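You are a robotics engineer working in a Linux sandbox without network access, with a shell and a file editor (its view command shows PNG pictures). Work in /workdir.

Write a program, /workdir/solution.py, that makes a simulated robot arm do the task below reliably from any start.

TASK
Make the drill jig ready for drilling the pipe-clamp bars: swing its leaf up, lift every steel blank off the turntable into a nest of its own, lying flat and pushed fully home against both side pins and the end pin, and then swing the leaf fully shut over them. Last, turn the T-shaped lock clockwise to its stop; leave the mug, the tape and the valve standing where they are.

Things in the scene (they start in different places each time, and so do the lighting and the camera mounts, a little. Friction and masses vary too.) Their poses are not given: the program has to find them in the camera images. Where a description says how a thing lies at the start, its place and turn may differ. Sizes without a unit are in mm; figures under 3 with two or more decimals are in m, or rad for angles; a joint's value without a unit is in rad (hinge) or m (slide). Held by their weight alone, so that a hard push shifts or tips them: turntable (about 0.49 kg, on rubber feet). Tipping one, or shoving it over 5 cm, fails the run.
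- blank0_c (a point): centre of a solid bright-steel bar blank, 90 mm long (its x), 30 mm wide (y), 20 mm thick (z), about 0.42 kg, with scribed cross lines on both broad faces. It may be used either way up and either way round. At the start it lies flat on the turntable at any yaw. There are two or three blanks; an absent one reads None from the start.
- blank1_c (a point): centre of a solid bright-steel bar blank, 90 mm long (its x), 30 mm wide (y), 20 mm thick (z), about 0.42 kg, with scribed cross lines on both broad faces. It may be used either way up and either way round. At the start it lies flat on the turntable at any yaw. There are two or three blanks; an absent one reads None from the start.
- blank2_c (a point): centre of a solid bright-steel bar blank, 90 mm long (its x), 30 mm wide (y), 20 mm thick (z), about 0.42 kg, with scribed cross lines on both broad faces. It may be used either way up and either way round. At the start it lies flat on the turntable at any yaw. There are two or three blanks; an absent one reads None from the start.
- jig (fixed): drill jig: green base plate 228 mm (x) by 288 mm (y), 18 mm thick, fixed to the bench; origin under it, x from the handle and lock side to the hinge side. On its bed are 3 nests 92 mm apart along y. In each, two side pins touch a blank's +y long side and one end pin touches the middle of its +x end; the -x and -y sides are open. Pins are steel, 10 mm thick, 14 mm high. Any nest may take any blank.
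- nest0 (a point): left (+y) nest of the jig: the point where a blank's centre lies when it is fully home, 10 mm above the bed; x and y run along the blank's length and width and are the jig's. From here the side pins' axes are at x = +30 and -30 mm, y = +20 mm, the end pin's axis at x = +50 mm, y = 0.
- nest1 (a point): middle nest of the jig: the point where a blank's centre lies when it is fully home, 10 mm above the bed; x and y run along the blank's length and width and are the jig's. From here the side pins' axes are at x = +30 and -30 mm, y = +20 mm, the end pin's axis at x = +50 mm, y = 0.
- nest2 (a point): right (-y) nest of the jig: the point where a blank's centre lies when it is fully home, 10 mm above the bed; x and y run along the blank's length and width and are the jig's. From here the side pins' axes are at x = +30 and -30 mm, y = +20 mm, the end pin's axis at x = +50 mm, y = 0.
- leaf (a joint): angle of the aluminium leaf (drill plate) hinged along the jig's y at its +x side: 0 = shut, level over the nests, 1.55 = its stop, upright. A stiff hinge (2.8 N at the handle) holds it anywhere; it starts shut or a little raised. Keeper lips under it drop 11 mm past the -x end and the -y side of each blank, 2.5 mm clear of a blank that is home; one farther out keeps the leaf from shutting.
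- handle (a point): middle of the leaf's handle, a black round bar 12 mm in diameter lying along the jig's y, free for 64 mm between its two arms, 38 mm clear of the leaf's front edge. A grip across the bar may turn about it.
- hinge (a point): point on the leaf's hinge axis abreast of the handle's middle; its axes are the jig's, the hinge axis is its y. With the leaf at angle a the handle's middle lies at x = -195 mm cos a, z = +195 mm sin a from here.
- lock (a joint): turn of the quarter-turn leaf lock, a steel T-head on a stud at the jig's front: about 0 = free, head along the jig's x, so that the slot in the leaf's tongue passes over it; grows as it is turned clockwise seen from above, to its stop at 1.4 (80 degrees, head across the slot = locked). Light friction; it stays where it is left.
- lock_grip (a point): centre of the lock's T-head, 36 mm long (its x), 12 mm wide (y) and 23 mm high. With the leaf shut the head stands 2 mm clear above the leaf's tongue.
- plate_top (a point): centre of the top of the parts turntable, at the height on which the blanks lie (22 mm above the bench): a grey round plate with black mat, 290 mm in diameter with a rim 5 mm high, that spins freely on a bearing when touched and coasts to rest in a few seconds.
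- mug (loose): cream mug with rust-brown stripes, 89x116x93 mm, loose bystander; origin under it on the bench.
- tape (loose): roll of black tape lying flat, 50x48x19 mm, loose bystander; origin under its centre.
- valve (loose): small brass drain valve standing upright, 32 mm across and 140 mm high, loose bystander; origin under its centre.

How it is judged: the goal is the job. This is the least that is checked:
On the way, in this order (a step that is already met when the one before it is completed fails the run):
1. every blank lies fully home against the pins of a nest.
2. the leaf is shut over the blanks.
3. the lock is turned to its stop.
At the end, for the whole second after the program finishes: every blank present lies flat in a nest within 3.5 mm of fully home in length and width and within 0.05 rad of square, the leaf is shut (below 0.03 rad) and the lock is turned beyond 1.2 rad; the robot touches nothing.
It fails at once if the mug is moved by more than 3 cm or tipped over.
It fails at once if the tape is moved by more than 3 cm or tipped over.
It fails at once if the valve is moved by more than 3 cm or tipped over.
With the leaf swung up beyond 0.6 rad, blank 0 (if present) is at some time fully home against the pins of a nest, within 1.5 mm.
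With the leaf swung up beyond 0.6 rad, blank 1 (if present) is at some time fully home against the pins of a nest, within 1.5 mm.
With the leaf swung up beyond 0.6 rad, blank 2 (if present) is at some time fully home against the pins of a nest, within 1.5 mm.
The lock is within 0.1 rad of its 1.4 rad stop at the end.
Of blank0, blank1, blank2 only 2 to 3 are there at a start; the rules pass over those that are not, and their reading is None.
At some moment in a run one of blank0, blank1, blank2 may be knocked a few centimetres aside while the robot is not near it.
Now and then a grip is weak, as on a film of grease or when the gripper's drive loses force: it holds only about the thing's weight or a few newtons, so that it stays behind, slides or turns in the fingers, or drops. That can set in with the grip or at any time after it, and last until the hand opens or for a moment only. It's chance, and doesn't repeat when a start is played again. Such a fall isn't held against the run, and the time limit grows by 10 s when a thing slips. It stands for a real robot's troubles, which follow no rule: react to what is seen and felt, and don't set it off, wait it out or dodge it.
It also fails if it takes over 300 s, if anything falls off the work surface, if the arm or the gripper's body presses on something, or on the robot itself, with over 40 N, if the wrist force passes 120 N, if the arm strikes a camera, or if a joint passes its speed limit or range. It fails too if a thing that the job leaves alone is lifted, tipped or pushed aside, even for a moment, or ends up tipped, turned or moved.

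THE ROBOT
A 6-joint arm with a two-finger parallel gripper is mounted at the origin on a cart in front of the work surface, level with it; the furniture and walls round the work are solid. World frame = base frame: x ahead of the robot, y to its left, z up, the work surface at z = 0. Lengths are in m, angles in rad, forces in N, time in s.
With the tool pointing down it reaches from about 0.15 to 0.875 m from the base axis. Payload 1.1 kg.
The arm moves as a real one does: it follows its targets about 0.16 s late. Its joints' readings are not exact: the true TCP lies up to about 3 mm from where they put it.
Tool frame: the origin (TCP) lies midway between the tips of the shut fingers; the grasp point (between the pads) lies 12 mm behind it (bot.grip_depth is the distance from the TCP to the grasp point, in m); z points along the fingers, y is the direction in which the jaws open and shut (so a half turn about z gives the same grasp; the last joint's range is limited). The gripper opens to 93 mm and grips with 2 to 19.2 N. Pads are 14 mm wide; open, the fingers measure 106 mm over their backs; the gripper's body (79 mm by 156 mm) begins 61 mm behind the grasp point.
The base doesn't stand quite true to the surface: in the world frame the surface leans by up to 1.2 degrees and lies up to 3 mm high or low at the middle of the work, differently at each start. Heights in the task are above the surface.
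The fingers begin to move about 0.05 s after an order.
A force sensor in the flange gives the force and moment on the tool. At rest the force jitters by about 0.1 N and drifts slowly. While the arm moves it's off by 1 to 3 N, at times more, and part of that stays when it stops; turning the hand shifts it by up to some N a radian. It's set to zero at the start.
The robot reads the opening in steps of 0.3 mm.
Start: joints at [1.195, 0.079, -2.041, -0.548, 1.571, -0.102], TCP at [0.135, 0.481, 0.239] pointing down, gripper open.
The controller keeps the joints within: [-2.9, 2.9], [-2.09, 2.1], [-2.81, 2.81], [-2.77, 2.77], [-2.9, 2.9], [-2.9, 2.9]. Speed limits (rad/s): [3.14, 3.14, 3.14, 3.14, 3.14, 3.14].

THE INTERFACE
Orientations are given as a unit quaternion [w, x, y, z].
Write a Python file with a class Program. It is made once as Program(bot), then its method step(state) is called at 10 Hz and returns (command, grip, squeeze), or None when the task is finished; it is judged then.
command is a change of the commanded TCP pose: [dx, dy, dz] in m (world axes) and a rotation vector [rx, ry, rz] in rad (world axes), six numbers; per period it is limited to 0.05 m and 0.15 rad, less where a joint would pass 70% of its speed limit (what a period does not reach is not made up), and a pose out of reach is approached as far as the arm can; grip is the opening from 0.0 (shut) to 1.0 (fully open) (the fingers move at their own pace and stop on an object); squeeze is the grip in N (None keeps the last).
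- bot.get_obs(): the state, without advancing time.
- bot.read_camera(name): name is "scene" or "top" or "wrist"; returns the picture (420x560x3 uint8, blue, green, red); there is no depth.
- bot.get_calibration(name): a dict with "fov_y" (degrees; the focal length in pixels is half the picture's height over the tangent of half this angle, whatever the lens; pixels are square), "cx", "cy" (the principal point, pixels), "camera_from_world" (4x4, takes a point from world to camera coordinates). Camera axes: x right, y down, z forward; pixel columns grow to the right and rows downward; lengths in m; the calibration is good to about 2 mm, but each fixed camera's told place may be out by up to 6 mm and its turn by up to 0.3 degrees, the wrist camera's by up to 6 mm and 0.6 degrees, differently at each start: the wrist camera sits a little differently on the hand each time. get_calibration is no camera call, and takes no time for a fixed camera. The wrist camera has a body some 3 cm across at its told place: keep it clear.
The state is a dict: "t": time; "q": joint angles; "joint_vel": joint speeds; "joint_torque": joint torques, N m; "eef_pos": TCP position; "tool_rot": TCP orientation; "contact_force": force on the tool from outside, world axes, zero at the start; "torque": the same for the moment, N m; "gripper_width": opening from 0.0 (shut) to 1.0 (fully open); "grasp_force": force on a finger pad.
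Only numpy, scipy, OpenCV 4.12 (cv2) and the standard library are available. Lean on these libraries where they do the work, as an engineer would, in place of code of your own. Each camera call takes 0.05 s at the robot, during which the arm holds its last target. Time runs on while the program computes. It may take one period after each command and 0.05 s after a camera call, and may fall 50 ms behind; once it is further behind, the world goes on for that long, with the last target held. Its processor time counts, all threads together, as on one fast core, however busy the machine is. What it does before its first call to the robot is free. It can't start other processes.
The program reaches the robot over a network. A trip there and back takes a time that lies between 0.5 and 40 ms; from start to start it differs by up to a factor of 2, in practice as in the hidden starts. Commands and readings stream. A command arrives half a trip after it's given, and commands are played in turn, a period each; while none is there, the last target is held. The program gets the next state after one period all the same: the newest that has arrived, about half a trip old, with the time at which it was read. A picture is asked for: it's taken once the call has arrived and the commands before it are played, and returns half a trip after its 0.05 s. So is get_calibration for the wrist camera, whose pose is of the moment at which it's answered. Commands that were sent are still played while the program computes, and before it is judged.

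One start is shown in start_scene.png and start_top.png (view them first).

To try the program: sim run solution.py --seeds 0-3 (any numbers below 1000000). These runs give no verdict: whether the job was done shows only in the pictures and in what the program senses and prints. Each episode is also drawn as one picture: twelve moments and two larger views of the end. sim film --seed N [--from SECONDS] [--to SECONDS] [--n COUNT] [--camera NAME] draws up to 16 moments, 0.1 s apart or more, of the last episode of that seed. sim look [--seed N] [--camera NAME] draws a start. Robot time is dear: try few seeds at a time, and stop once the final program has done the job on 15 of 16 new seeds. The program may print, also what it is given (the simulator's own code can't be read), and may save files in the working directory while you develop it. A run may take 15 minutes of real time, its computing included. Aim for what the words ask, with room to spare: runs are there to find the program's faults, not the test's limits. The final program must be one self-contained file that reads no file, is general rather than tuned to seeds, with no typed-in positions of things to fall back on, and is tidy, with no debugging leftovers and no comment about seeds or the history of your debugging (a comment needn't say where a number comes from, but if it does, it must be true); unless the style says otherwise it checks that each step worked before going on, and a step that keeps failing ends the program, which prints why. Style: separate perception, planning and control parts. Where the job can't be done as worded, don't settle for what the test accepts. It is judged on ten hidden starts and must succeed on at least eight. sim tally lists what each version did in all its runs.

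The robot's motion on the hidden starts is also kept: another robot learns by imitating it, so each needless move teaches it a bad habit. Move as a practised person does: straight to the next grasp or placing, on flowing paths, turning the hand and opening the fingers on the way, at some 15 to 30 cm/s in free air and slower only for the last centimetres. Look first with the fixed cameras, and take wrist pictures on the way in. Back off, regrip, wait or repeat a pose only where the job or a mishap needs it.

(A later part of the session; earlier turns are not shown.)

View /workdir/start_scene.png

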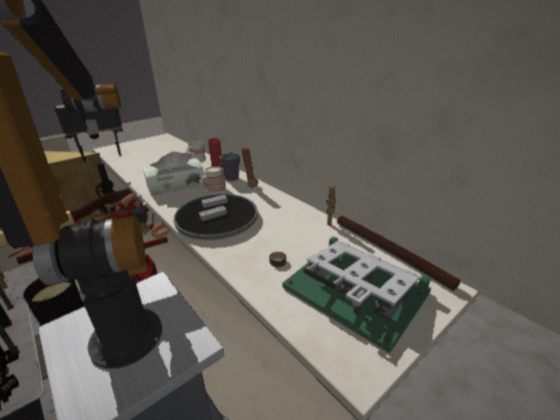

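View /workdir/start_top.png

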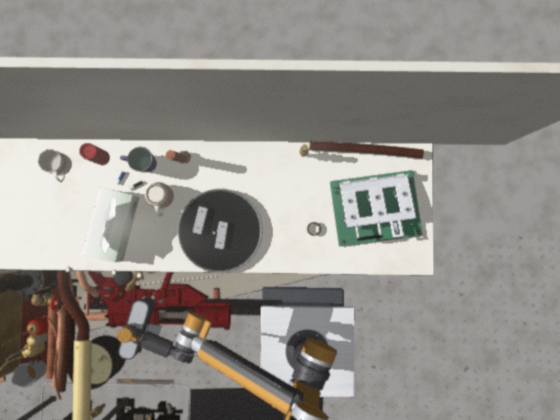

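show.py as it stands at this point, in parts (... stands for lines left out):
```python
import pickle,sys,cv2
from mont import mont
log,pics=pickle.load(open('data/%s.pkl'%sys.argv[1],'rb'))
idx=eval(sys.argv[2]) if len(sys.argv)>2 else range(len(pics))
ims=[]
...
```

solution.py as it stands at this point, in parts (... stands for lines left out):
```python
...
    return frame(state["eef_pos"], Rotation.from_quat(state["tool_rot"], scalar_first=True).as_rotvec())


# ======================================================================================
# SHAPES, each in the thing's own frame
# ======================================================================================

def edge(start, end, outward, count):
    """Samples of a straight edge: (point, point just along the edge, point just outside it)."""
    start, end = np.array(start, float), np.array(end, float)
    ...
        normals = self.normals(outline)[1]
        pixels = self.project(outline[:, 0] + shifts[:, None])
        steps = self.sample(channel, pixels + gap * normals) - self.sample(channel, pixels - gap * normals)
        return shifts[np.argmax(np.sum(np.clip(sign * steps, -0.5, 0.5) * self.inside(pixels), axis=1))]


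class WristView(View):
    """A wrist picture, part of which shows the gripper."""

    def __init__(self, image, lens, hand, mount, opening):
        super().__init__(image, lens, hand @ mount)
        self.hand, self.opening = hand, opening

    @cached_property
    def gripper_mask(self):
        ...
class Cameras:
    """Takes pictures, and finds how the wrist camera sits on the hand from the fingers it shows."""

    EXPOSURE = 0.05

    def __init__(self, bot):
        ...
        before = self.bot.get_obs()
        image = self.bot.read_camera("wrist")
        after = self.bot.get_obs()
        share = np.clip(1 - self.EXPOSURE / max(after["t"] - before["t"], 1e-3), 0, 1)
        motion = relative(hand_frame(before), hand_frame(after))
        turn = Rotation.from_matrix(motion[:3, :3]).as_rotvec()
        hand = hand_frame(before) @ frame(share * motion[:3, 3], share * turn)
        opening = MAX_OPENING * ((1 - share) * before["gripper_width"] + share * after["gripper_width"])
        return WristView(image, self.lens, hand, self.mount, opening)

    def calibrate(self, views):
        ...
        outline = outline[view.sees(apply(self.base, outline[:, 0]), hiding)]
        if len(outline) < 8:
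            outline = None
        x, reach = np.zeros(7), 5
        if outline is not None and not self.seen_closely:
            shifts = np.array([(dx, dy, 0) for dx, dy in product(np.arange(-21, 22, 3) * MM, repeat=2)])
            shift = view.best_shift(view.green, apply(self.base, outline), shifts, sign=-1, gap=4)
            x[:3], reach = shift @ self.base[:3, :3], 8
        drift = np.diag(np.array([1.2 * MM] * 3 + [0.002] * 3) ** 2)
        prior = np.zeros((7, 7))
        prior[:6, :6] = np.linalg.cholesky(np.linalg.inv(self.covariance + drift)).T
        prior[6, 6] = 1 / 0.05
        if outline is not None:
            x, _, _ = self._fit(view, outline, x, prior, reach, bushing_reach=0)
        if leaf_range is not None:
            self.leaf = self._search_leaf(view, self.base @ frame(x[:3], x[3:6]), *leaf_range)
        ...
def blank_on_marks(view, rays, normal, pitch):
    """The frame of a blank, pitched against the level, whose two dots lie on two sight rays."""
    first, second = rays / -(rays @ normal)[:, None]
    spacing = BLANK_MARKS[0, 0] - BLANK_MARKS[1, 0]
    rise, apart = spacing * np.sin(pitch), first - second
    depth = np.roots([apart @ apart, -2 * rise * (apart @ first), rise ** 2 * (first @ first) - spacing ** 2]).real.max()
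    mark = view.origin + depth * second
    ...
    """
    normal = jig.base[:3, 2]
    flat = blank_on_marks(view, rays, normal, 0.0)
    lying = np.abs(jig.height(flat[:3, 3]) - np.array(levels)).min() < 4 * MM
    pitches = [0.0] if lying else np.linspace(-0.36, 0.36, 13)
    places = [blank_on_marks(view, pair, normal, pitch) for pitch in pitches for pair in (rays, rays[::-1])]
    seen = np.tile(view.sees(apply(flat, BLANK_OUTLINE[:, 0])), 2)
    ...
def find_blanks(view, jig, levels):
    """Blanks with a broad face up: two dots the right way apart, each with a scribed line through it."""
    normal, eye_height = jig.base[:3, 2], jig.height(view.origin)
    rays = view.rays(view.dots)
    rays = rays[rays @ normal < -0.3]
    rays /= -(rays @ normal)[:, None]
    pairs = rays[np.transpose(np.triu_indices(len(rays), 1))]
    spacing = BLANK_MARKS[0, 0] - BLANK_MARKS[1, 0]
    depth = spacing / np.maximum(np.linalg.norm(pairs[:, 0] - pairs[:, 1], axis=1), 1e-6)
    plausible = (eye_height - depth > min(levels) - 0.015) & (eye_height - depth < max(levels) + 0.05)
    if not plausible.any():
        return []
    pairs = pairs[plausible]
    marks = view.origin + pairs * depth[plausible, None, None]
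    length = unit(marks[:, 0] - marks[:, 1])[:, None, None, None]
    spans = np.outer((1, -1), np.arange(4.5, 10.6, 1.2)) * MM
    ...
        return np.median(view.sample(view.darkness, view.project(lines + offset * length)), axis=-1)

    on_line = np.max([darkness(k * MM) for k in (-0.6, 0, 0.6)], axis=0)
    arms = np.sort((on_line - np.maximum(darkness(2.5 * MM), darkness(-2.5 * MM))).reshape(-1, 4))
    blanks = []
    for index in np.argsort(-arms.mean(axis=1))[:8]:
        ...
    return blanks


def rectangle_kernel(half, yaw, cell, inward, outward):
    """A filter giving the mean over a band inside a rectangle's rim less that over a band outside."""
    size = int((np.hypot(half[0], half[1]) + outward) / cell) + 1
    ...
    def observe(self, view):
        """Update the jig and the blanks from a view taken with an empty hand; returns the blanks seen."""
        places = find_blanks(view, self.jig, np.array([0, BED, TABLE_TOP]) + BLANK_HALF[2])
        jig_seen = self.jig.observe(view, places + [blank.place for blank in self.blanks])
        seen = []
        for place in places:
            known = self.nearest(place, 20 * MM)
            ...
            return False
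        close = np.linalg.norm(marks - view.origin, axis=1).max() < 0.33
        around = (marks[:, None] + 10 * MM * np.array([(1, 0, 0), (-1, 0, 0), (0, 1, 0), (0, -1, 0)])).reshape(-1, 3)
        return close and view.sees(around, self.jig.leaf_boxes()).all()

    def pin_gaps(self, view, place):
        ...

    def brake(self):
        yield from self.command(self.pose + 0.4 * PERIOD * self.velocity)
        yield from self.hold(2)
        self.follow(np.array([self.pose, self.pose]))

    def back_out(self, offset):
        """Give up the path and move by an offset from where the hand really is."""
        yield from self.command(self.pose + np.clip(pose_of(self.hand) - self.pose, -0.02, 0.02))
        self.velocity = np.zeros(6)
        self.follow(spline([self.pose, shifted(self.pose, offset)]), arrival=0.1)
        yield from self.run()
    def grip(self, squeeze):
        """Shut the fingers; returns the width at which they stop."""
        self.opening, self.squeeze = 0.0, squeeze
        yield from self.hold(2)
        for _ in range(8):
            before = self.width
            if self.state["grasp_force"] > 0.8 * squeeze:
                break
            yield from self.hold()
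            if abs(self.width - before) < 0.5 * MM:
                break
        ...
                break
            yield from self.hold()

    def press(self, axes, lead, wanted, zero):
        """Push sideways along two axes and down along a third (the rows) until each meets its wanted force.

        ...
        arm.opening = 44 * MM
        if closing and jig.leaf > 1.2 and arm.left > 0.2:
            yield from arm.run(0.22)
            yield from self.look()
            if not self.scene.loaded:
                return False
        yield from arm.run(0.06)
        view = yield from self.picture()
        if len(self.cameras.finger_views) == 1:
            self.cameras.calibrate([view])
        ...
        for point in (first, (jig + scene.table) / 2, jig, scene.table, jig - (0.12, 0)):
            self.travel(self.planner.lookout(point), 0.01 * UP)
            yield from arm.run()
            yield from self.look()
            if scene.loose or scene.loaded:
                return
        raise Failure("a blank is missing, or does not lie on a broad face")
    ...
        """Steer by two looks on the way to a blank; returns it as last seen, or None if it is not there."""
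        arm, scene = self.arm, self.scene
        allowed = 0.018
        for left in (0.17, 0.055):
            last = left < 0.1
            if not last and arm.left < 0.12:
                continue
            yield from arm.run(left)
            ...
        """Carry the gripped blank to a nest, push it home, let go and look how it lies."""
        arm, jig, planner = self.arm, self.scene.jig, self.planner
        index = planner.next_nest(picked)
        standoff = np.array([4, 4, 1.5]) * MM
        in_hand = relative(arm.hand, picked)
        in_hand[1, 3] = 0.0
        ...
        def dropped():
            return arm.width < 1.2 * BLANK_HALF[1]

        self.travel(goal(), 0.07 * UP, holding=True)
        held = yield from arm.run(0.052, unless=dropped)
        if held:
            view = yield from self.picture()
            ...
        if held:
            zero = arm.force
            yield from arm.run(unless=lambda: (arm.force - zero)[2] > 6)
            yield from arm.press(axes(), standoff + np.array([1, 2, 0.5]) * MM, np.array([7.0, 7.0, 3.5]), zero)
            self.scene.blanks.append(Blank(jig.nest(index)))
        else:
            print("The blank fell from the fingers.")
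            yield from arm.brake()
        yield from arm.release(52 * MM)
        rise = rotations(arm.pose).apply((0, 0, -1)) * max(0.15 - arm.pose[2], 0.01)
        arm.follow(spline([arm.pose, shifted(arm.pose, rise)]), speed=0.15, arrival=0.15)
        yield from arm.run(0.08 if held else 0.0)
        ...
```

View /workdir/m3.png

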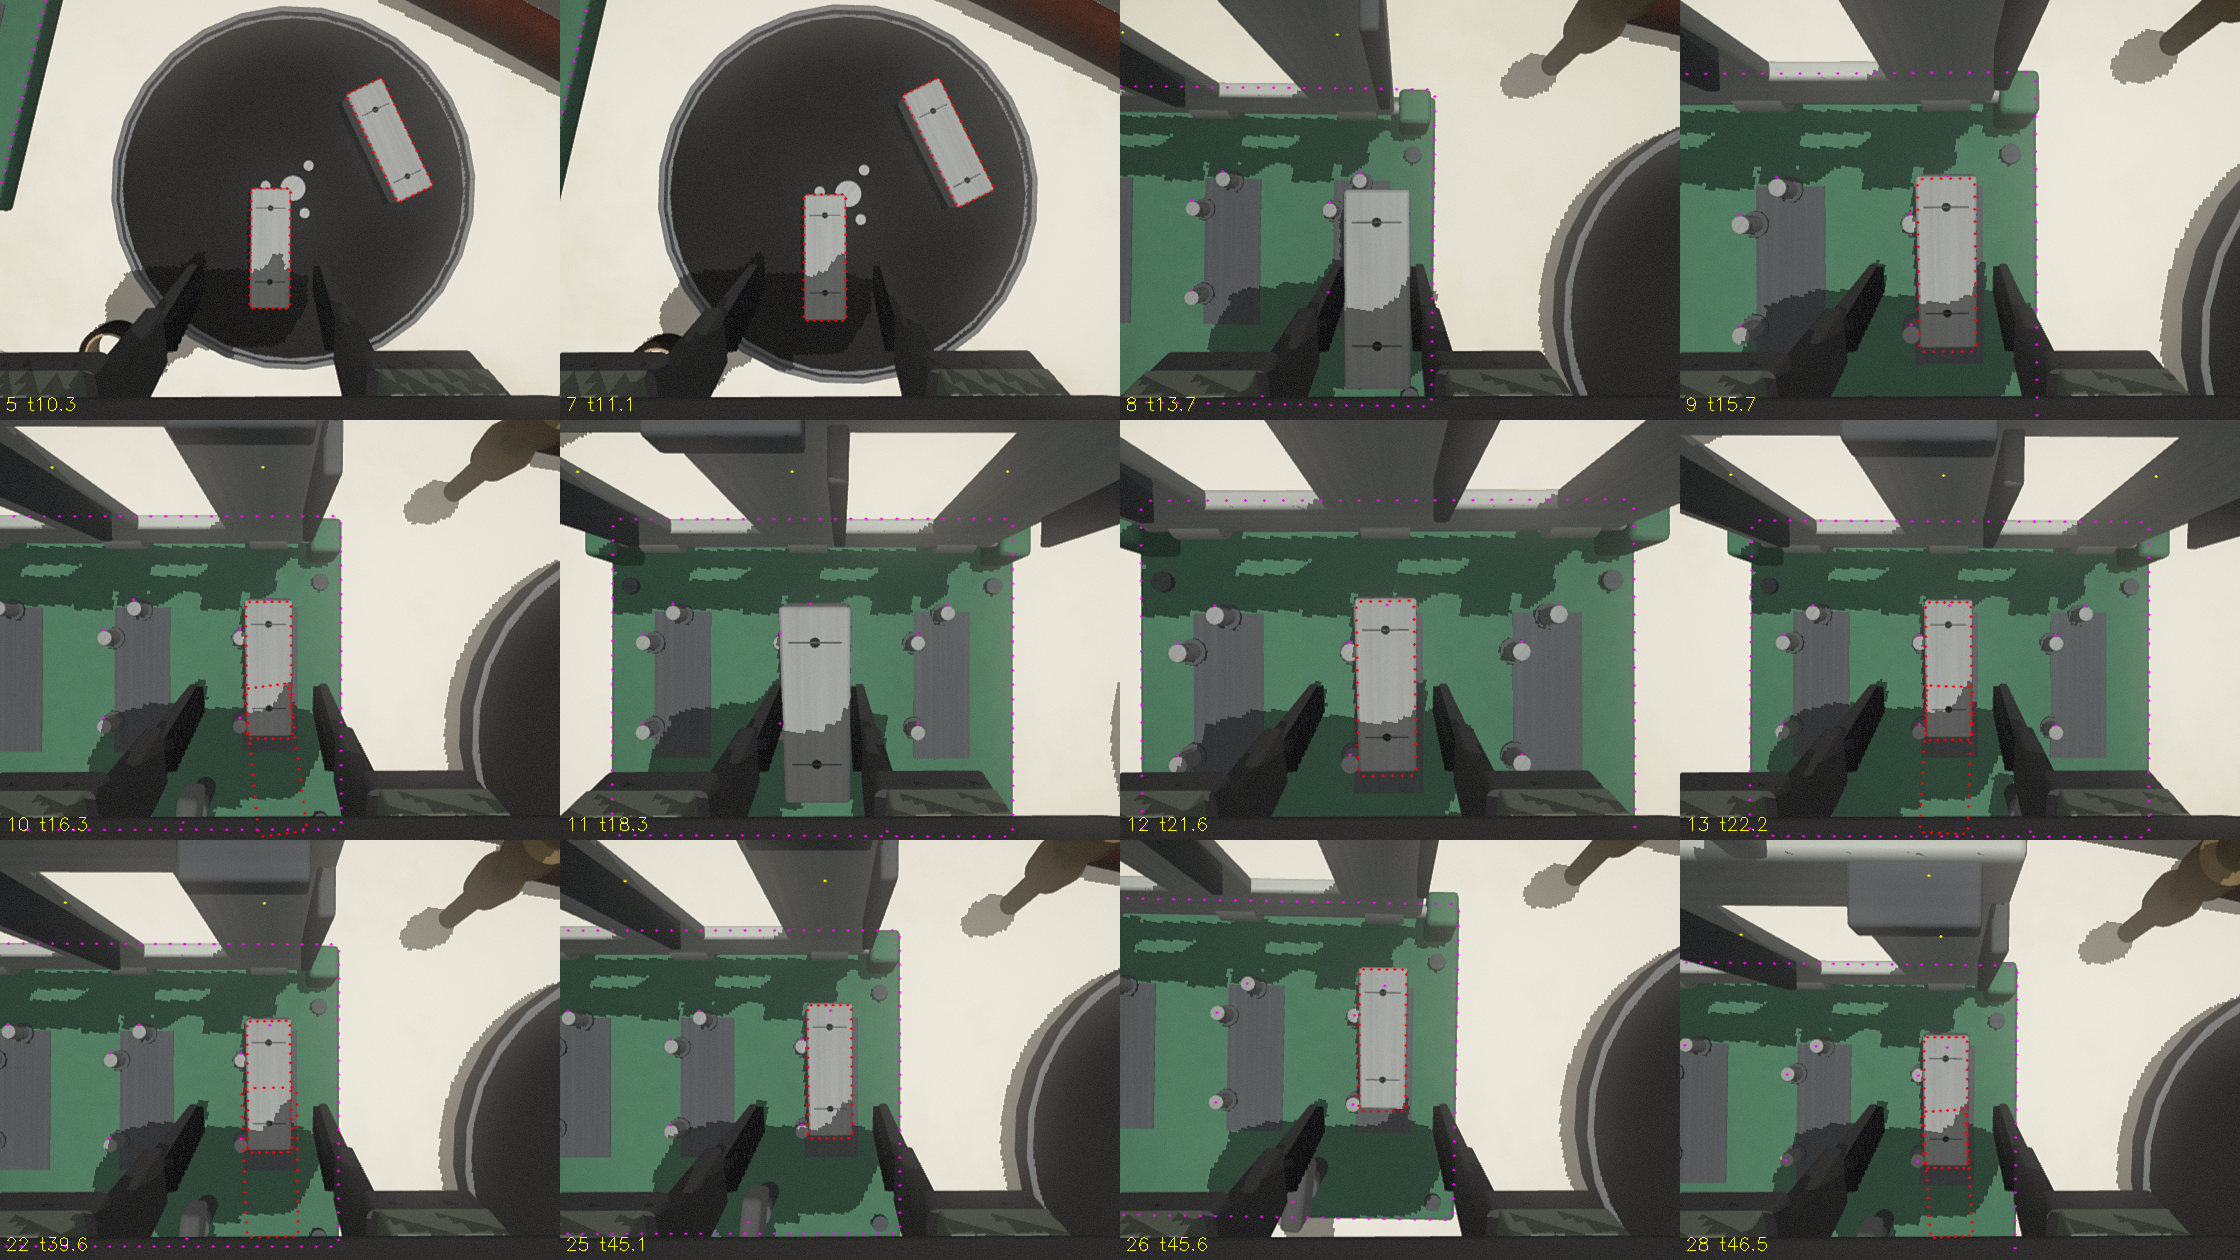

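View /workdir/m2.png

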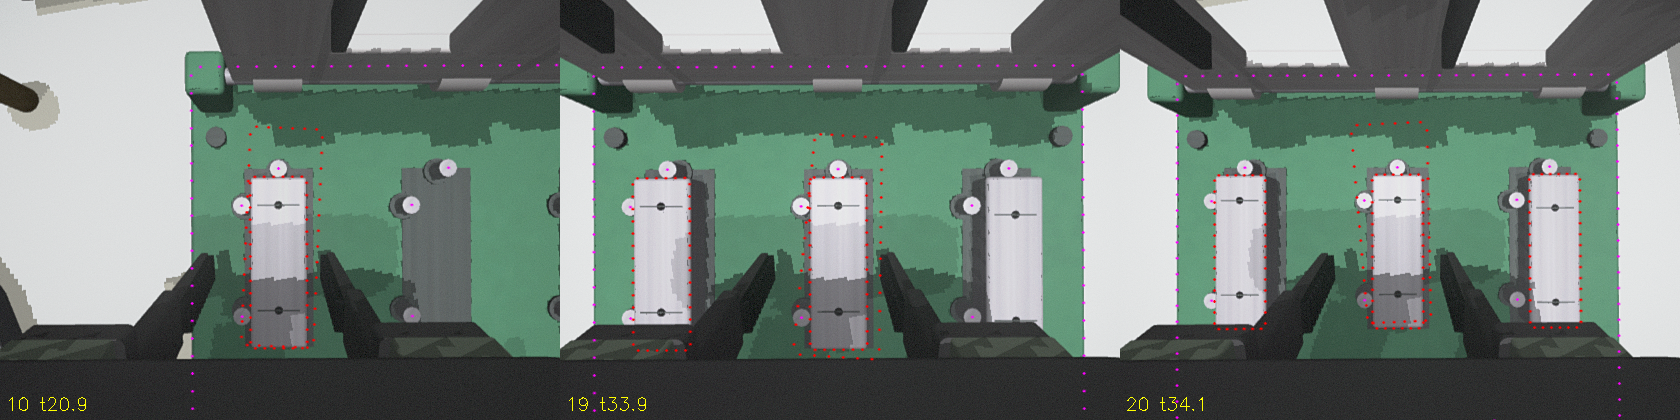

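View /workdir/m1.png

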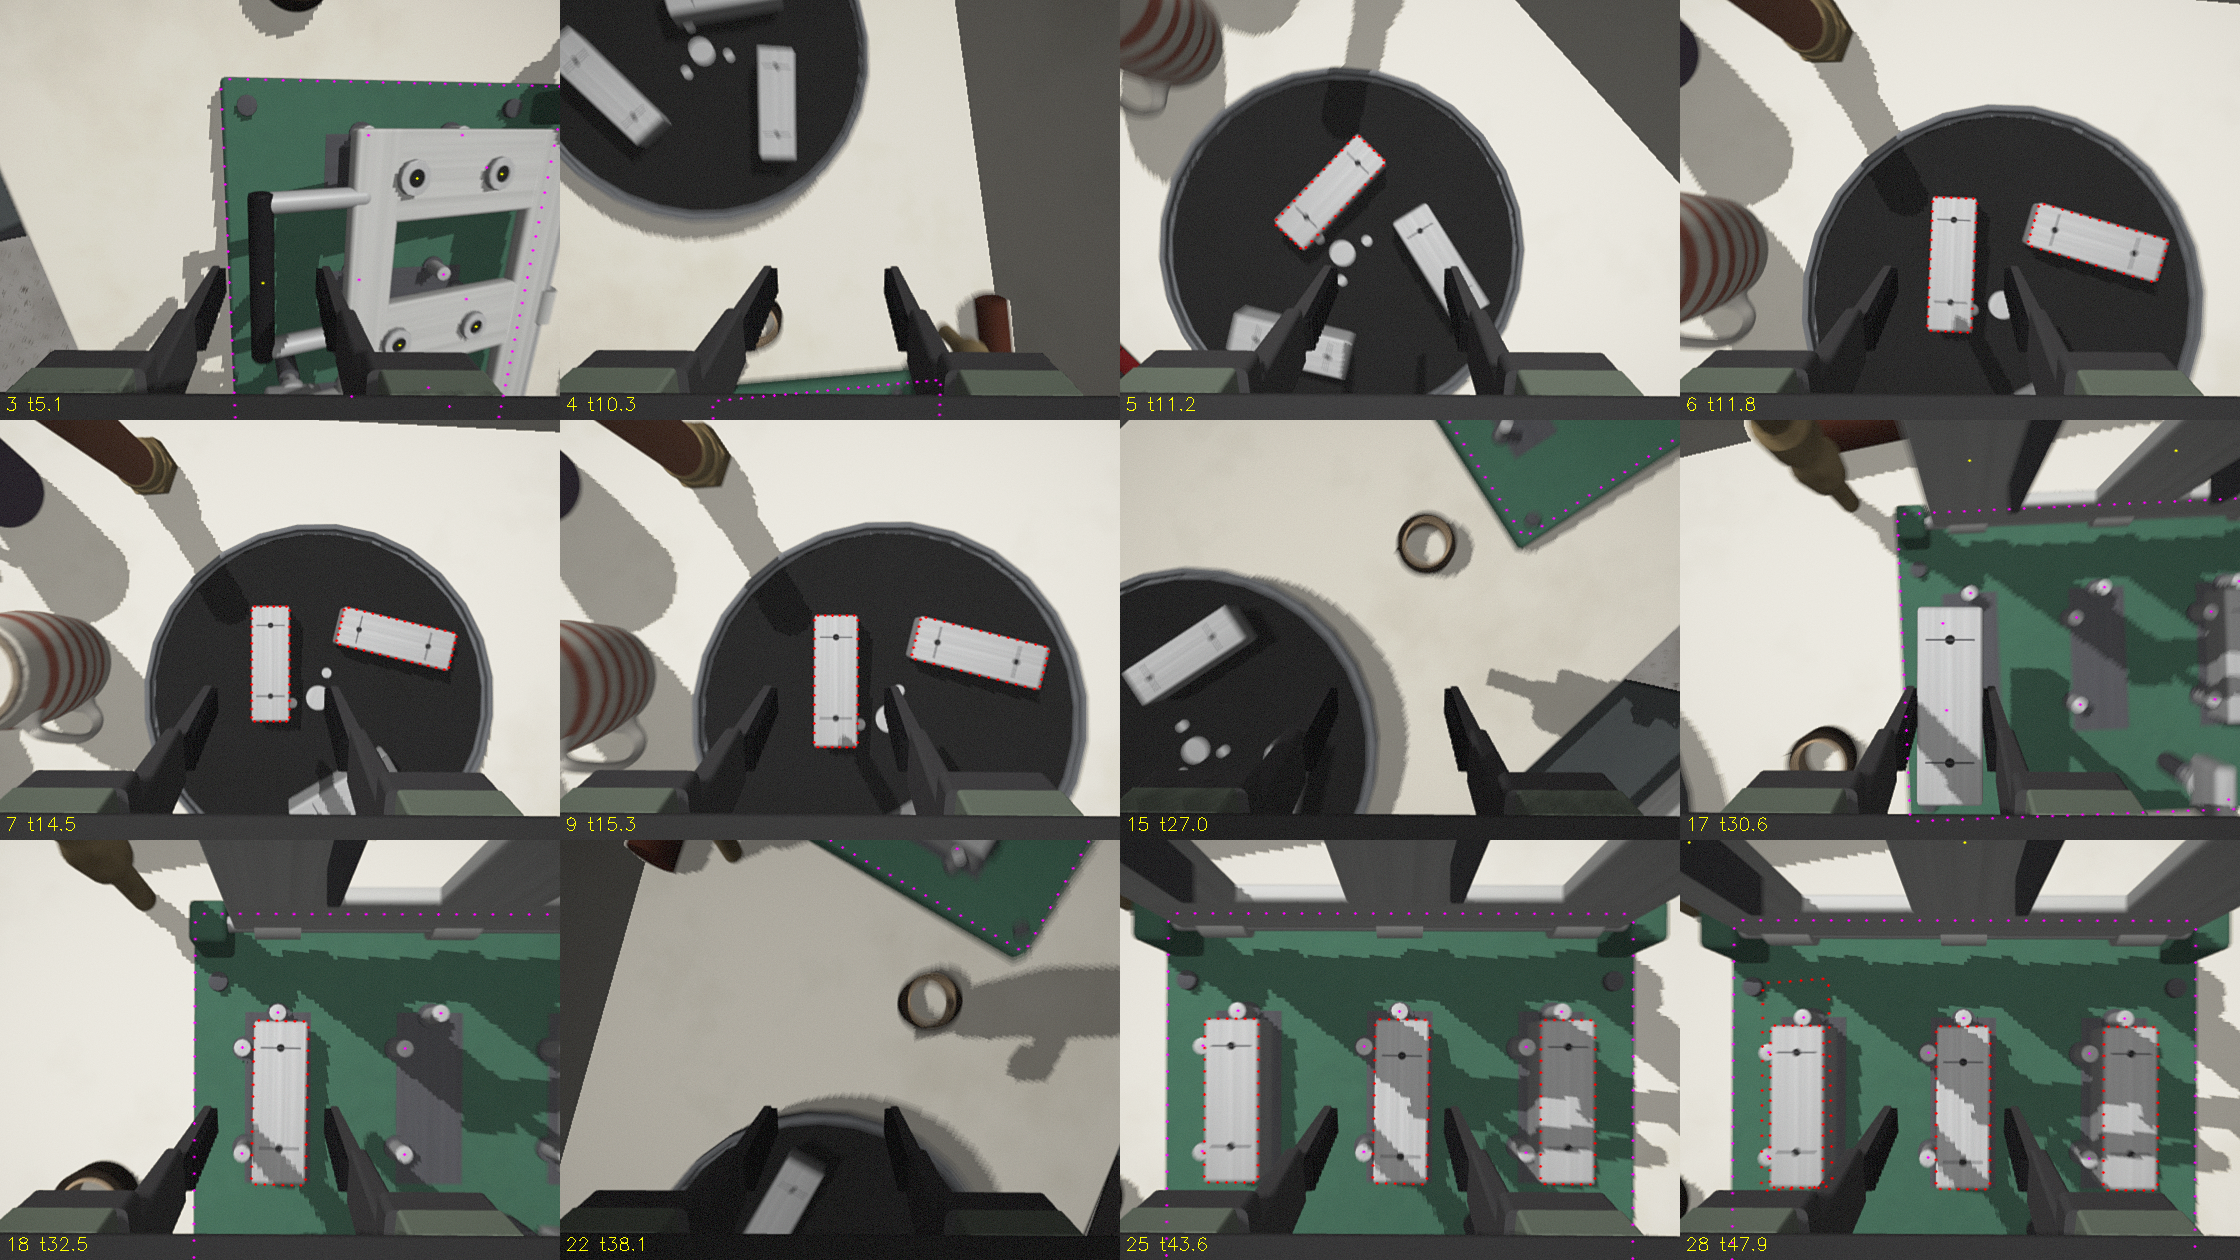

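```bash
cd /workdir; python3 - <<'E'
exec(open('ed.py').read())
rep('''        return shifts[np.argmax(np.sum(np.clip(sign * steps, -0.5, 0.5) * self.inside(pixels), axis=1))]''',
'''        contrast = np.sum(np.clip(sign * steps, -0.5, 0.5) * self.inside(pixels), axis=1)
        return shifts[np.argmax(contrast - 80 * np.linalg.norm(shifts, axis=1))]''')
rep('''    def __init__(self, image, lens, hand, mount, opening):
        super().__init__(image, lens, hand @ mount)
        self.hand, self.opening = hand, opening
''','''    def __init__(self, image, lens, hand, mount, opening, sharp=True):
        super().__init__(image, lens, hand @ mount)
        self.hand, self.opening, self.sharp = hand, opening, sharp
''')
rep('''        share = np.clip(1 - self.EXPOSURE / max(after["t"] - before["t"], 1e-3), 0, 1)
''','''        elapsed = max(after["t"] - before["t"], 1e-3)
        share = np.clip(1 - self.CALL_TIME / elapsed, 0, 1)
''')
rep("EXPOSURE = 0.05","CALL_TIME = 0.05")
rep("        return WristView(image, self.lens, hand, self.mount, opening)","""        sweep = (np.linalg.norm(motion[:2, 3]) + 0.1 * np.linalg.norm(turn)) / elapsed
        return WristView(image, self.lens, hand, self.mount, opening, sharp=sweep < 0.1)""")
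rep("return close and view.sees(around","return close and view.sharp and view.sees(around")
between("        x, reach = np.zeros(7), 5","        drift = ",'''        x = np.zeros(7)
        if outline is not None:
            span = np.arange(-6, 7) * (1.75 if self.seen_closely else 3.5) * MM
            shifts = np.array([(dx, dy, 0) for dx, dy in product(span, repeat=2)])
            x[:3] = view.best_shift(view.green, apply(self.base, outline), shifts @ self.base[:3, :3].T,
                                    sign=-1, gap=4) @ self.base[:3, :3]
''')
rep("[1.2 * MM] * 3 + [0.002] * 3","[2 * MM] * 3 + [0.002] * 3")
rep("x, prior, reach, bushing_reach=0)","x, prior, 7, bushing_reach=0)")
rep("""        jig_seen = self.jig.observe(view, places + [blank.place for blank in self.blanks])
""","""        over_jig = np.linalg.norm(view.origin[:2] - self.jig.base[:2, 3]) < 0.2
        jig_seen = over_jig and self.jig.observe(view, places + [blank.place for blank in self.blanks])
""")
rep("""    lying = np.abs(jig.height(flat[:3, 3]) - np.array(levels)).min() < 4 * MM
""","""    doubt = 3.5 * MM + 0.015 * distance(flat, jig.base)
    lying = np.abs(jig.height(flat[:3, 3]) - np.array(levels)).min() < doubt
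""")
between("    rays = view.rays(view.dots)\n","    spacing = BLANK_MARKS[0, 0] - BLANK_MARKS[1, 0]\n    depth = spacing",'''    rays = view.rays(view.dots)
    rays = rays[rays @ normal < -0.3]
    rays /= -(rays @ normal)[:, None]
    indices = np.transpose(np.triu_indices(len(rays), 1))
    pairs = rays[indices]
''')
rep("    pairs = pairs[plausible]\n","    indices, pairs = indices[plausible], pairs[plausible]\n")
between("    arms = np.sort((on_line","def rectangle_kernel",'''    arms = on_line - np.maximum(darkness(2.5 * MM), darkness(-2.5 * MM))
    weaker_line = arms.mean(axis=2).min(axis=1)
    blanks, used = [], set()
    for index in np.argsort(-weaker_line)[:8]:
        centre = marks[index].mean(axis=0) - BLANK_HALF[2] * normal
        fresh = used.isdisjoint(indices[index]) and all(distance_to > 5 * MM for distance_to in (
            box_distance(centre, other, BLANK_HALF) for other in blanks))
        if fresh and weaker_line[index] > 0.05:
            blank = fit_blank(view, pairs[index], jig, levels)
            DBG.append((arms[index].ravel(), blank))
            if blank is not None:
                blanks.append(blank)
                used.update(indices[index])
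    return blanks

DBG=[]
''')
rep('''        yield from self.hold(2)
        for _ in range(8):
            before = self.width
            if self.state["grasp_force"] > 0.8 * squeeze:
                break
            yield from self.hold()
            if abs(self.width - before) < 0.5 * MM:
                break
''','''        yield from self.hold(2)
        for _ in range(10):
            before = self.width
            yield from self.hold()
            if abs(self.width - before) < 1.5 * MM:
                break
''')
between("    def press(self","\n\n# ======================================================================================\n# TASK",'''    def slide_home(self, axes, gaps, zero):
        """Slide what is held along y to a stop, then along x to another, resting lightly on what is below.

        `axes` has x, y and down as its rows, and `gaps` says how far off each stop is thought to be.
        A stop is known by a force that friction from the other two contacts could not give.
        """
        gains = np.array([0.05, 0.12, 0.06]) * MM
        start, travel, sided, ended = self.pose, np.zeros(3), False, 0
        for _ in range(25):
            pressing = -axes @ (self.force - zero)
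            others = np.maximum(pressing, 0).sum() - np.maximum(pressing, 0)
            stopped = pressing > 3.5 + 0.5 * others
            sided = sided or stopped[1]
            ended = ended + 1 if sided and stopped[0] else 0
            if ended == 2 or self.width < BLANK_HALF[1]:
                break
            wanted = np.array([6.5 + 0.5 * others[0] if sided else 0.0, 7.5 + 0.3 * others[1], 2.0])
            step = gains * (np.clip(pressing, wanted, wanted + 4) - pressing)
            lead = gaps + np.array([0.3 if sided else -1.5, 1.5, 0.0]) * MM
            brisk = (travel < lead) & (pressing < (4, 4, 2))
            step = np.where(brisk, np.maximum(step, np.minimum(lead - travel, 2 * MM)), step)
            travel = np.minimum(travel + step, gaps + 6 * MM)
            yield from self.command(shifted(start, travel @ axes))
        return ended == 2
''')
between("            yield from arm.press(","            self.scene.blanks.append","            yield from arm.slide_home(axes(), standoff, zero)\n")
rep("standoff = np.array([4, 4, 1.5]) * MM","standoff = np.array([4.5, 3.5, 1.0]) * MM")
rep("arm.run(0.052, unless=dropped)","arm.run(0.044, unless=dropped)")
rep("0.07 * UP, holding=True","0.075 * UP, holding=True")
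rep("for left in (0.17, 0.055):","for left in (0.13, 0.044):");rep("if not last and arm.left < 0.12:","if not last and arm.left < 0.1:")
rep("arm.run(0.06)\n        view","arm.run(0.048)\n        view")
between("        rise = rotations(arm.pose)","        yield from self.look()\n\n    # ---- the lock","""        if held:
            arm.follow(spline([arm.pose, shifted(arm.pose, rotations(arm.pose).apply((0, 0, -0.12)))]), 0.15, 0.15)
            yield from arm.run(0.075)
""")
save()
E
sed -i "s/_gen(Arm,'press',1)/_gen(Arm,'slide_home',1)/; s/opening=v.opening,/opening=v.opening,sharp=v.sharp,/" wrap.txt
cat > rp.py <<'E'
import pickle,sys,numpy as np,solution as S
from scipy.spatial.transform import Rotation as R
np.set_printoptions(precision=2,suppress=True,linewidth=170)
for n in sys.argv[1:]:
    L=pickle.load(open('data/%s.pkl'%n,'rb'));print(n)
    lay=S.Layout(*[S.View(L[k][0],L[k][1],np.linalg.inv(L[k][1]['camera_from_world'])) for k in('top','scene')]);j=S.Jig(lay.jig)
    for i,p in enumerate(L['pics'][:30]):
        if i==0:continue
        v=S.WristView(p['im'],p['lens'],p['hand'],L['pics'][min(i+1,len(L['pics'])-1)]['mount'],p['opening']);S.DBG.clear()
        j.leaf=p.get('leaf',j.leaf);held=v.opening<.033
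        bl=S.find_blanks(v,j,[.01,.028,.032] if not held else [j.height(v.hand[:3,3])+.003]) if j.leaf>1 else []
        over=np.linalg.norm(v.origin[:2]-j.base[:2,3])<.2 or i<3
        ok=over and j.observe(v,bl,(0,.5) if j.leaf<1 else None);E=S.relative(lay.jig,j.base)
        print(i,'H' if held else ' ',ok,E[:3,3]*1e3 if ok else '',R.from_matrix(E[:3,:3]).as_rotvec()*1e3 if ok else '','%.3f'%j.leaf,' | '.join('%s %s'%(a,'X' if b is None else (S.relative(j.base,b)[:3,3]*1e3).round()) for a,b in S.DBG))
E
python3 rp.py r3283068 r3245375 r3286361
```

```text
r3283068
1   True [ 1.63 -9.08 -5.82] [ -1.03   8.42 -20.13] 0.397 
2   True [ 0.52 -6.62 -3.72] [  8.73   6.43 -11.65] 0.409 
3   False   1.516 [0.13 0.13 0.15 0.13] [  15. -439.   38.]
4   False   1.516 [0.18 0.19 0.18 0.17] [  21. -438.   38.] | [0.18 0.16 0.16 0.16] [ -79. -374.   40.]
5   False   1.516 [0.16 0.14 0.17 0.16] [  20. -439.   37.] | [0.14 0.15 0.16 0.16] [ -80. -372.   38.]
6   False   1.516 [0.17 0.17 0.15 0.16] [  20. -439.   38.] | [0.16 0.17 0.12 0.13] [ -80. -372.   40.]
7   False   1.516 [0.17 0.14 0.16 0.16] [ -80. -372.   40.] | [0.17 0.13 0.18 0.16] [  20. -439.   38.]
8 H True [ 3.42 -6.81  0.34] [10.25 13.44 -9.6 ] 1.516 [0.28 0.24 0.23 0.21] [  -6. -110.   94.] | [0.54 0.   0.11 0.15] X | [ 0.2  -0.02  0.12  0.14] X | [-0.11  0.35 -0.15  0.33] X | [ 0.29 -0.    0.14 -0.02] X
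9   True [ 3.22 -6.55  0.27] [11.13 13.84 -8.51] 1.516 [0.24 0.22 0.21 0.21] [  9. -92.  29.]
10   True [ 3.26 -6.11 -0.06] [11.13 14.4  -8.29] 1.516 [0.2  0.19 0.1  0.16] [  9. -92.  29.]
11 H True [ 2.07 -7.08 -0.47] [10.85 17.35 -7.61] 1.516 [0.25 0.29 0.23 0.22] [  2. -10.  91.]
12   True [ 1.86 -6.53 -1.11] [11.81 18.55 -7.69] 1.516 [0.23 0.24 0.2  0.19] [12.  0. 29.] | [ 0.12  0.01 -0.01  0.23] X
13   True [ 1.84 -6.06 -1.68] [11.8  18.97 -7.37] 1.516 [0.17 0.18 0.1  0.18] [12.  0. 29.]
14 H True [ 3.14 -5.68 -0.21] [11.8  18.62 -7.46] 1.516 [0.25 0.28 0.2  0.28] [  1. -83.  92.] | [0.01 0.35 0.02 0.36] X
15   True [ 3.18 -6.45  0.27] [11.68 18.2  -7.5 ] 1.516 [0.22 0.25 0.19 0.19] [ 13. -92.  29.]
16   True [ 3.27 -5.98 -0.14] [11.34 17.15 -7.24] 1.516 [0.22 0.18 0.17 0.14] [ 13. -92.  31.] | [ 0.13 -0.02  0.08  0.02] X
17 H True [ 3.72 -6.1   0.32] [11.53 16.7  -7.38] 1.516 [0.25 0.23 0.22 0.23] [  7. -90.  84.] | [0.   0.34 0.01 0.35] X | [ 0.4  -0.    0.28 -0.02] X | [0.29 0.02 0.14 0.01] X | [ 0.37 -0.    0.    0.12] X
18   True [ 3.19 -6.42  0.31] [11.63 16.43 -7.58] 1.516 [ 0.19 -0.04  0.    0.12] X | [0.04 0.07 0.02 0.1 ] X
19   True [ 3.19 -6.09  0.29] [11.72 16.42 -7.67] 1.516 [0.21 0.22 0.07 0.16] [ 12. -92.  28.]
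20 H True [ 3.31 -6.25  0.02] [11.73 15.94 -7.73] 1.516 [0.25 0.23 0.23 0.24] [  7. -90.  85.] | [ 0.44  0.    0.3  -0.03] X | [ 0.14  0.    0.27 -0.06] X
21   True [ 3.19 -6.47  0.31] [11.69 15.91 -7.69] 1.516 [ 0.21  0.22 -0.03  0.17] [ 12. -92.  29.] | [ 0.16 -0.05  0.    0.18] X
22   True [ 3.26 -6.   -0.09] [11.58 15.99 -7.56] 1.516 [0.17 0.19 0.22 0.12] [ 12. -92.  28.]
23 H True [ 3.36 -6.23  0.01] [11.27 16.07 -7.72] 1.516 [0.27 0.24 0.22 0.25] [  7. -90.  85.] | [ 0.41  0.    0.29 -0.01] X | [-0.01  0.31  0.01  0.23] X
24   True [ 3.18 -6.46  0.27] [11.35 16.08 -7.45] 1.516 [0.2  0.26 0.2  0.2 ] [ 12. -92.  29.] | [-0.    0.13  0.11  0.01] X | [ 0.13 -0.03 -0.    0.24] X
25   True [ 3.2  -6.13 -0.04] [10.35 16.16 -7.18] 1.516 [0.16 0.16 0.18 0.09] [ 13. -92.  31.] | [ 0.18 -0.02  0.19 -0.01] X
26   True [ 3.61 -6.38  0.46] [12.48 11.8  -7.14] 1.516 [0.2  0.2  0.19 0.17] [ 13. -92.  35.] | [ 0.22  0.25  0.16 -0.05] X
27   True [ 3.5  -6.34  0.31] [13.4   9.92 -7.57] 1.516 [0.17 0.19 0.17 0.18] [ 13. -92.  34.]
28   True [ 3.26 -5.92  0.05] [12.91 10.93 -8.06] 1.516 [0.19 0.19 0.15 0.12] [ 12. -92.  27.] | [ 0.14 -0.01  0.2   0.01] X | [ 0.16  0.   -0.01  0.13] X
29 H True [ 2.16 -6.52 -1.46] [11.19 15.37 -7.7 ] 1.516 
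r3245375
1   True [11.56 -1.73 -2.12] [ 5.54  0.77 -7.21] 0.037 
2   True [8.75 1.39 1.87] [ 7.78  0.02 -4.65] 0.062 
3   False   1.523 [0.17 0.19 0.18 0.18] [-104.  307.   33.] | [0.17 0.17 0.14 0.17] [-39. 377.  29.]
4   False   1.523 [0.27 0.25 0.27 0.26] [-139.  443.   31.] | [0.2  0.2  0.19 0.18] [-40. 375.  29.] | [0.21 0.2  0.17 0.17] [-104.  306.   32.]
5 H True [10.22  1.59  4.17] [ 6.44  5.99 -3.47] 1.523 [0.28 0.26 0.24 0.23] [-16. -64.  93.] | [ 0.56 -0.01  0.1   0.01] X
6   True [10.16  1.    4.74] [ 5.91  5.73 -3.49] 1.523 [0.21 0.21 0.2  0.19] [  0. -92.  28.]
7   False   1.523 [0.2  0.18 0.17 0.2 ] [-40. 375.  28.]
8   False   1.523 [0.17 0.19 0.16 0.16] [-42. 374.  27.]
9 H True [8.04 2.27 2.47] [ 5.81  6.57 -3.16] 1.523 [0.29 0.26 0.23 0.21] [ -8. 106.  94.]
10   True [7.96 1.17 2.78] [ 4.82  6.84 -3.52] 1.523 [0.21 0.22 0.22 0.21] [ 0. 92. 28.]
11   True [7.93 1.38 2.76] [ 5.07  7.9  -3.51] 1.523 [0.21 0.26 0.21 0.16] [ 0. 92. 28.]
12   True [8.74 1.91 2.6 ] [ 5.25  6.74 -3.29] 1.523 [0.17 0.16 0.15 0.15] [-0. 92. 27.] | [0.15 0.16 0.14 0.15] [ -0. -91.  29.] | [ 0.11 -0.01 -0.04  0.15] X
13   True [7.33 0.68 0.59] [ 4.63  7.05 -2.39] 1.523 [0.16 0.16 0.16 0.15] [ 0. 93. 29.]
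14   True [9.86 1.83 3.17] [ 4.24  5.94 -2.67] 1.523 [0.15 0.14 0.16 0.16] [ -0. -92.  28.]
15   False   1.523 [0.2  0.19 0.21 0.19] [-140.  444.   30.]
16   False   1.523 [0.18 0.15 0.17 0.15] [-140.  444.   30.]
17   False   1.523 [0.17 0.15 0.16 0.17] [-141.  443.   29.]
18 H True [9.25 1.87 2.92] [ 4.66  6.7  -2.13] 1.523 [0.27 0.24 0.23 0.25] [-9. 13. 91.] | [0.01 0.28 0.14 0.15] [15. 75. 76.] | [-0.02  0.29  0.    0.69] X | [0.18 0.04 0.17 0.13] X | [0.02 0.1  0.   0.16] X
19   True [9.11 1.13 3.36] [ 4.1   7.3  -3.17] 1.523 [0.27 0.26 0.31 0.27] [-0. 92. 28.] | [0.23 0.22 0.22 0.2 ] [-0.  0. 28.] | [ 0.18  0.15  0.19 -0.01] X
20   True [9.18 1.29 3.36] [ 4.26  8.12 -3.48] 1.523 [0.19 0.22 0.25 0.21] [ -0. -92.  29.] | [0.23 0.26 0.19 0.23] [-0. 92. 29.] | [0.2  0.17 0.18 0.21] [-0. -0. 28.] | [0.01 0.19 0.   0.19] [15. 80. 68.] | [ 0.08  0.13 -0.04  0.16] X
21   True [9.69 2.22 2.56] [ 4.28  8.03 -2.99] 1.523 [0.16 0.16 0.15 0.17] [  0. -92.  30.] | [0.18 0.16 0.1  0.16] [ 0. -0. 29.]
22   True [9.52 1.79 3.23] [ 4.27  7.78 -3.18] 1.523 [0.17 0.18 0.18 0.12] [-0.  0. 28.] | [0.2  0.19 0.2  0.02] [-0. 92. 28.]
23   True [9.61 2.57 2.95] [ 4.29  7.87 -2.61] 1.523 [0.19 0.15 0.16 0.15] [-0. -0. 29.] | [0.13 0.16 0.18 0.16] [-0. 92. 29.]
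24   True [9.04 5.   2.51] [ 5.92  8.19 -1.43] 1.523 [0.15 0.14 0.16 0.19] [-0. 92. 28.] | [0.15 0.12 0.17 0.15] [ 0. -0. 28.]
25   True [10.03  0.59  3.35] [ 3.42  4.83 -3.59] 0.002 
r3286361
1   True [11.01  0.78 -2.66] [ -5.86   3.99 -10.43] 0.171 
2   True [12.18  0.93 -3.7 ] [ -2.91   1.42 -10.28] 0.172 
3   True [ 8.47  4.41 -0.45] [ 3.81 -0.95 -9.28] 0.172 
4   False   1.521 
5   False   1.521 [0.13 0.17 0.16 0.17] [-93. 497.  26.]
6   False   1.521 [0.23 0.23 0.16 0.18] [-94. 496.  23.] | [0.14 0.15 0.08 0.09] [-52. 407.  23.]
7   False   1.521 [0.2  0.2  0.18 0.19] [-95. 497.  26.] | [0.21 0.21 0.17 0.16] [-52. 407.  26.]
8   False   1.521 [0.22 0.21 0.21 0.2 ] [-52. 407.  25.] | [0.22 0.22 0.2  0.2 ] [-94. 497.  25.]
9   False   1.521 [0.21 0.2  0.14 0.16] [-94. 497.  23.] | [0.18 0.17 0.1  0.1 ] [-52. 407.  23.]
10   False   1.521 [0.2  0.21 0.16 0.16] [-52. 407.  26.] | [0.2  0.2  0.16 0.16] [-95. 498.  26.]
11   False   1.521 [0.22 0.22 0.2  0.2 ] [-52. 407.  25.] | [0.19 0.19 0.2  0.21] [-95. 498.  25.]
12   False   1.521 [0.2  0.2  0.15 0.15] [-95. 498.  23.] | [0.18 0.17 0.1  0.1 ] [-52. 407.  23.]
13 H False   1.521 [0.28 0.33 0.25 0.28] [ -9. -64.  97.] | [0.26 0.05 0.07 0.04] X
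14   True [10.29  4.76  0.13] [ 5.27 -7.47 -8.82] 1.521 [0.2  0.2  0.14 0.12] [ -0. -92.  28.] | [ 0.03  0.19 -0.    0.13] X
15   False   1.521 
16   False   1.521 [0.17 0.17 0.22 0.22] [-53. 406.  24.] | [0.13 0.13 0.18 0.18] [-183.  413.   24.]
17 H True [ 9.4   3.31 -5.48] [ 3.62 -5.6  -6.89] 1.521 [0.31 0.31 0.24 0.29] [-10. 106. 100.] | [ 0.01  0.16  0.2  -0.  ] X
18   True [ 8.08  4.9  -1.99] [ 4.5  -8.13 -8.76] 1.521 [0.23 0.25 0.1  0.16] [-0. 91. 29.]
19   True [ 9.25  5.24 -4.2 ] [ 4.3  -8.78 -8.73] 1.521 [0.15 0.16 0.12 0.12] [ 0. 91. 28.]
20 H True [ 8.48  5.11 -3.67] [ 4.52 -8.96 -8.9 ] 1.521 [0.31 0.3  0.25 0.33] [-0. 91. 84.]
21   True [ 7.96  4.9  -1.83] [ 3.71 -9.13 -9.13] 1.521 [0.   0.28 0.01 0.16] X | [ 0.    0.15 -0.07  0.28] X | [ 0.22  0.22 -0.01  0.15] [ 0. 92. 29.]
22   False   1.521 
23   False   1.521 [0.12 0.11 0.18 0.16] [-50. 407.  26.]
24 H True [ 9.13  3.51 -5.84] [  4.04 -13.55  -6.7 ] 1.521 [0.31 0.31 0.33 0.26] [-6. 12. 95.] | [0.02 0.23 0.16 0.15] [17. 74. 76.] | [-0.01  0.13  0.39 -0.06] X
25   True [ 9.04  4.84 -0.88] [  4.62 -11.6   -8.26] 1.521 [0.19 0.17 0.18 0.19] X | [0.25 0.23 0.16 0.17] [-0. 92. 29.] | [0.21 0.21 0.14 0.11] [ -0. -92.  29.] | [0.22 0.2  0.05 0.15] [-0. -1. 30.]
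26   True [10.47  5.09 -4.05] [  3.8  -11.61  -9.02] 1.521 [0.16 0.15 0.13 0.13] [ 0. 92. 29.] | [0.12 0.12 0.12 0.13] [ 0. -1. 29.]
27 H True [ 9.37  5.14 -3.22] [  3.3  -11.63  -8.23] 1.521 [0.28 0.11 0.33 0.3 ] [ 0. -2. 85.] | [0.33 0.02 0.16 0.16] [ 18. -74.  73.] | [ 0.07  0.07  0.12 -0.01] X
28   True [ 9.33  4.87 -2.17] [  4.74 -11.59  -8.56] 1.521 [0.26 0.27 0.15 0.15] [-0. 92. 29.] | [0.2  0.2  0.14 0.13] [ -0. -92.  29.] | [0.2  0.21 0.14 0.13] [-0. -0. 30.]
29   True [ 9.32  5.19 -1.68] [  3.9  -11.49  -8.9 ] 1.521 [0.21 0.21 0.18 0.18] [ 0. 92. 29.]
```

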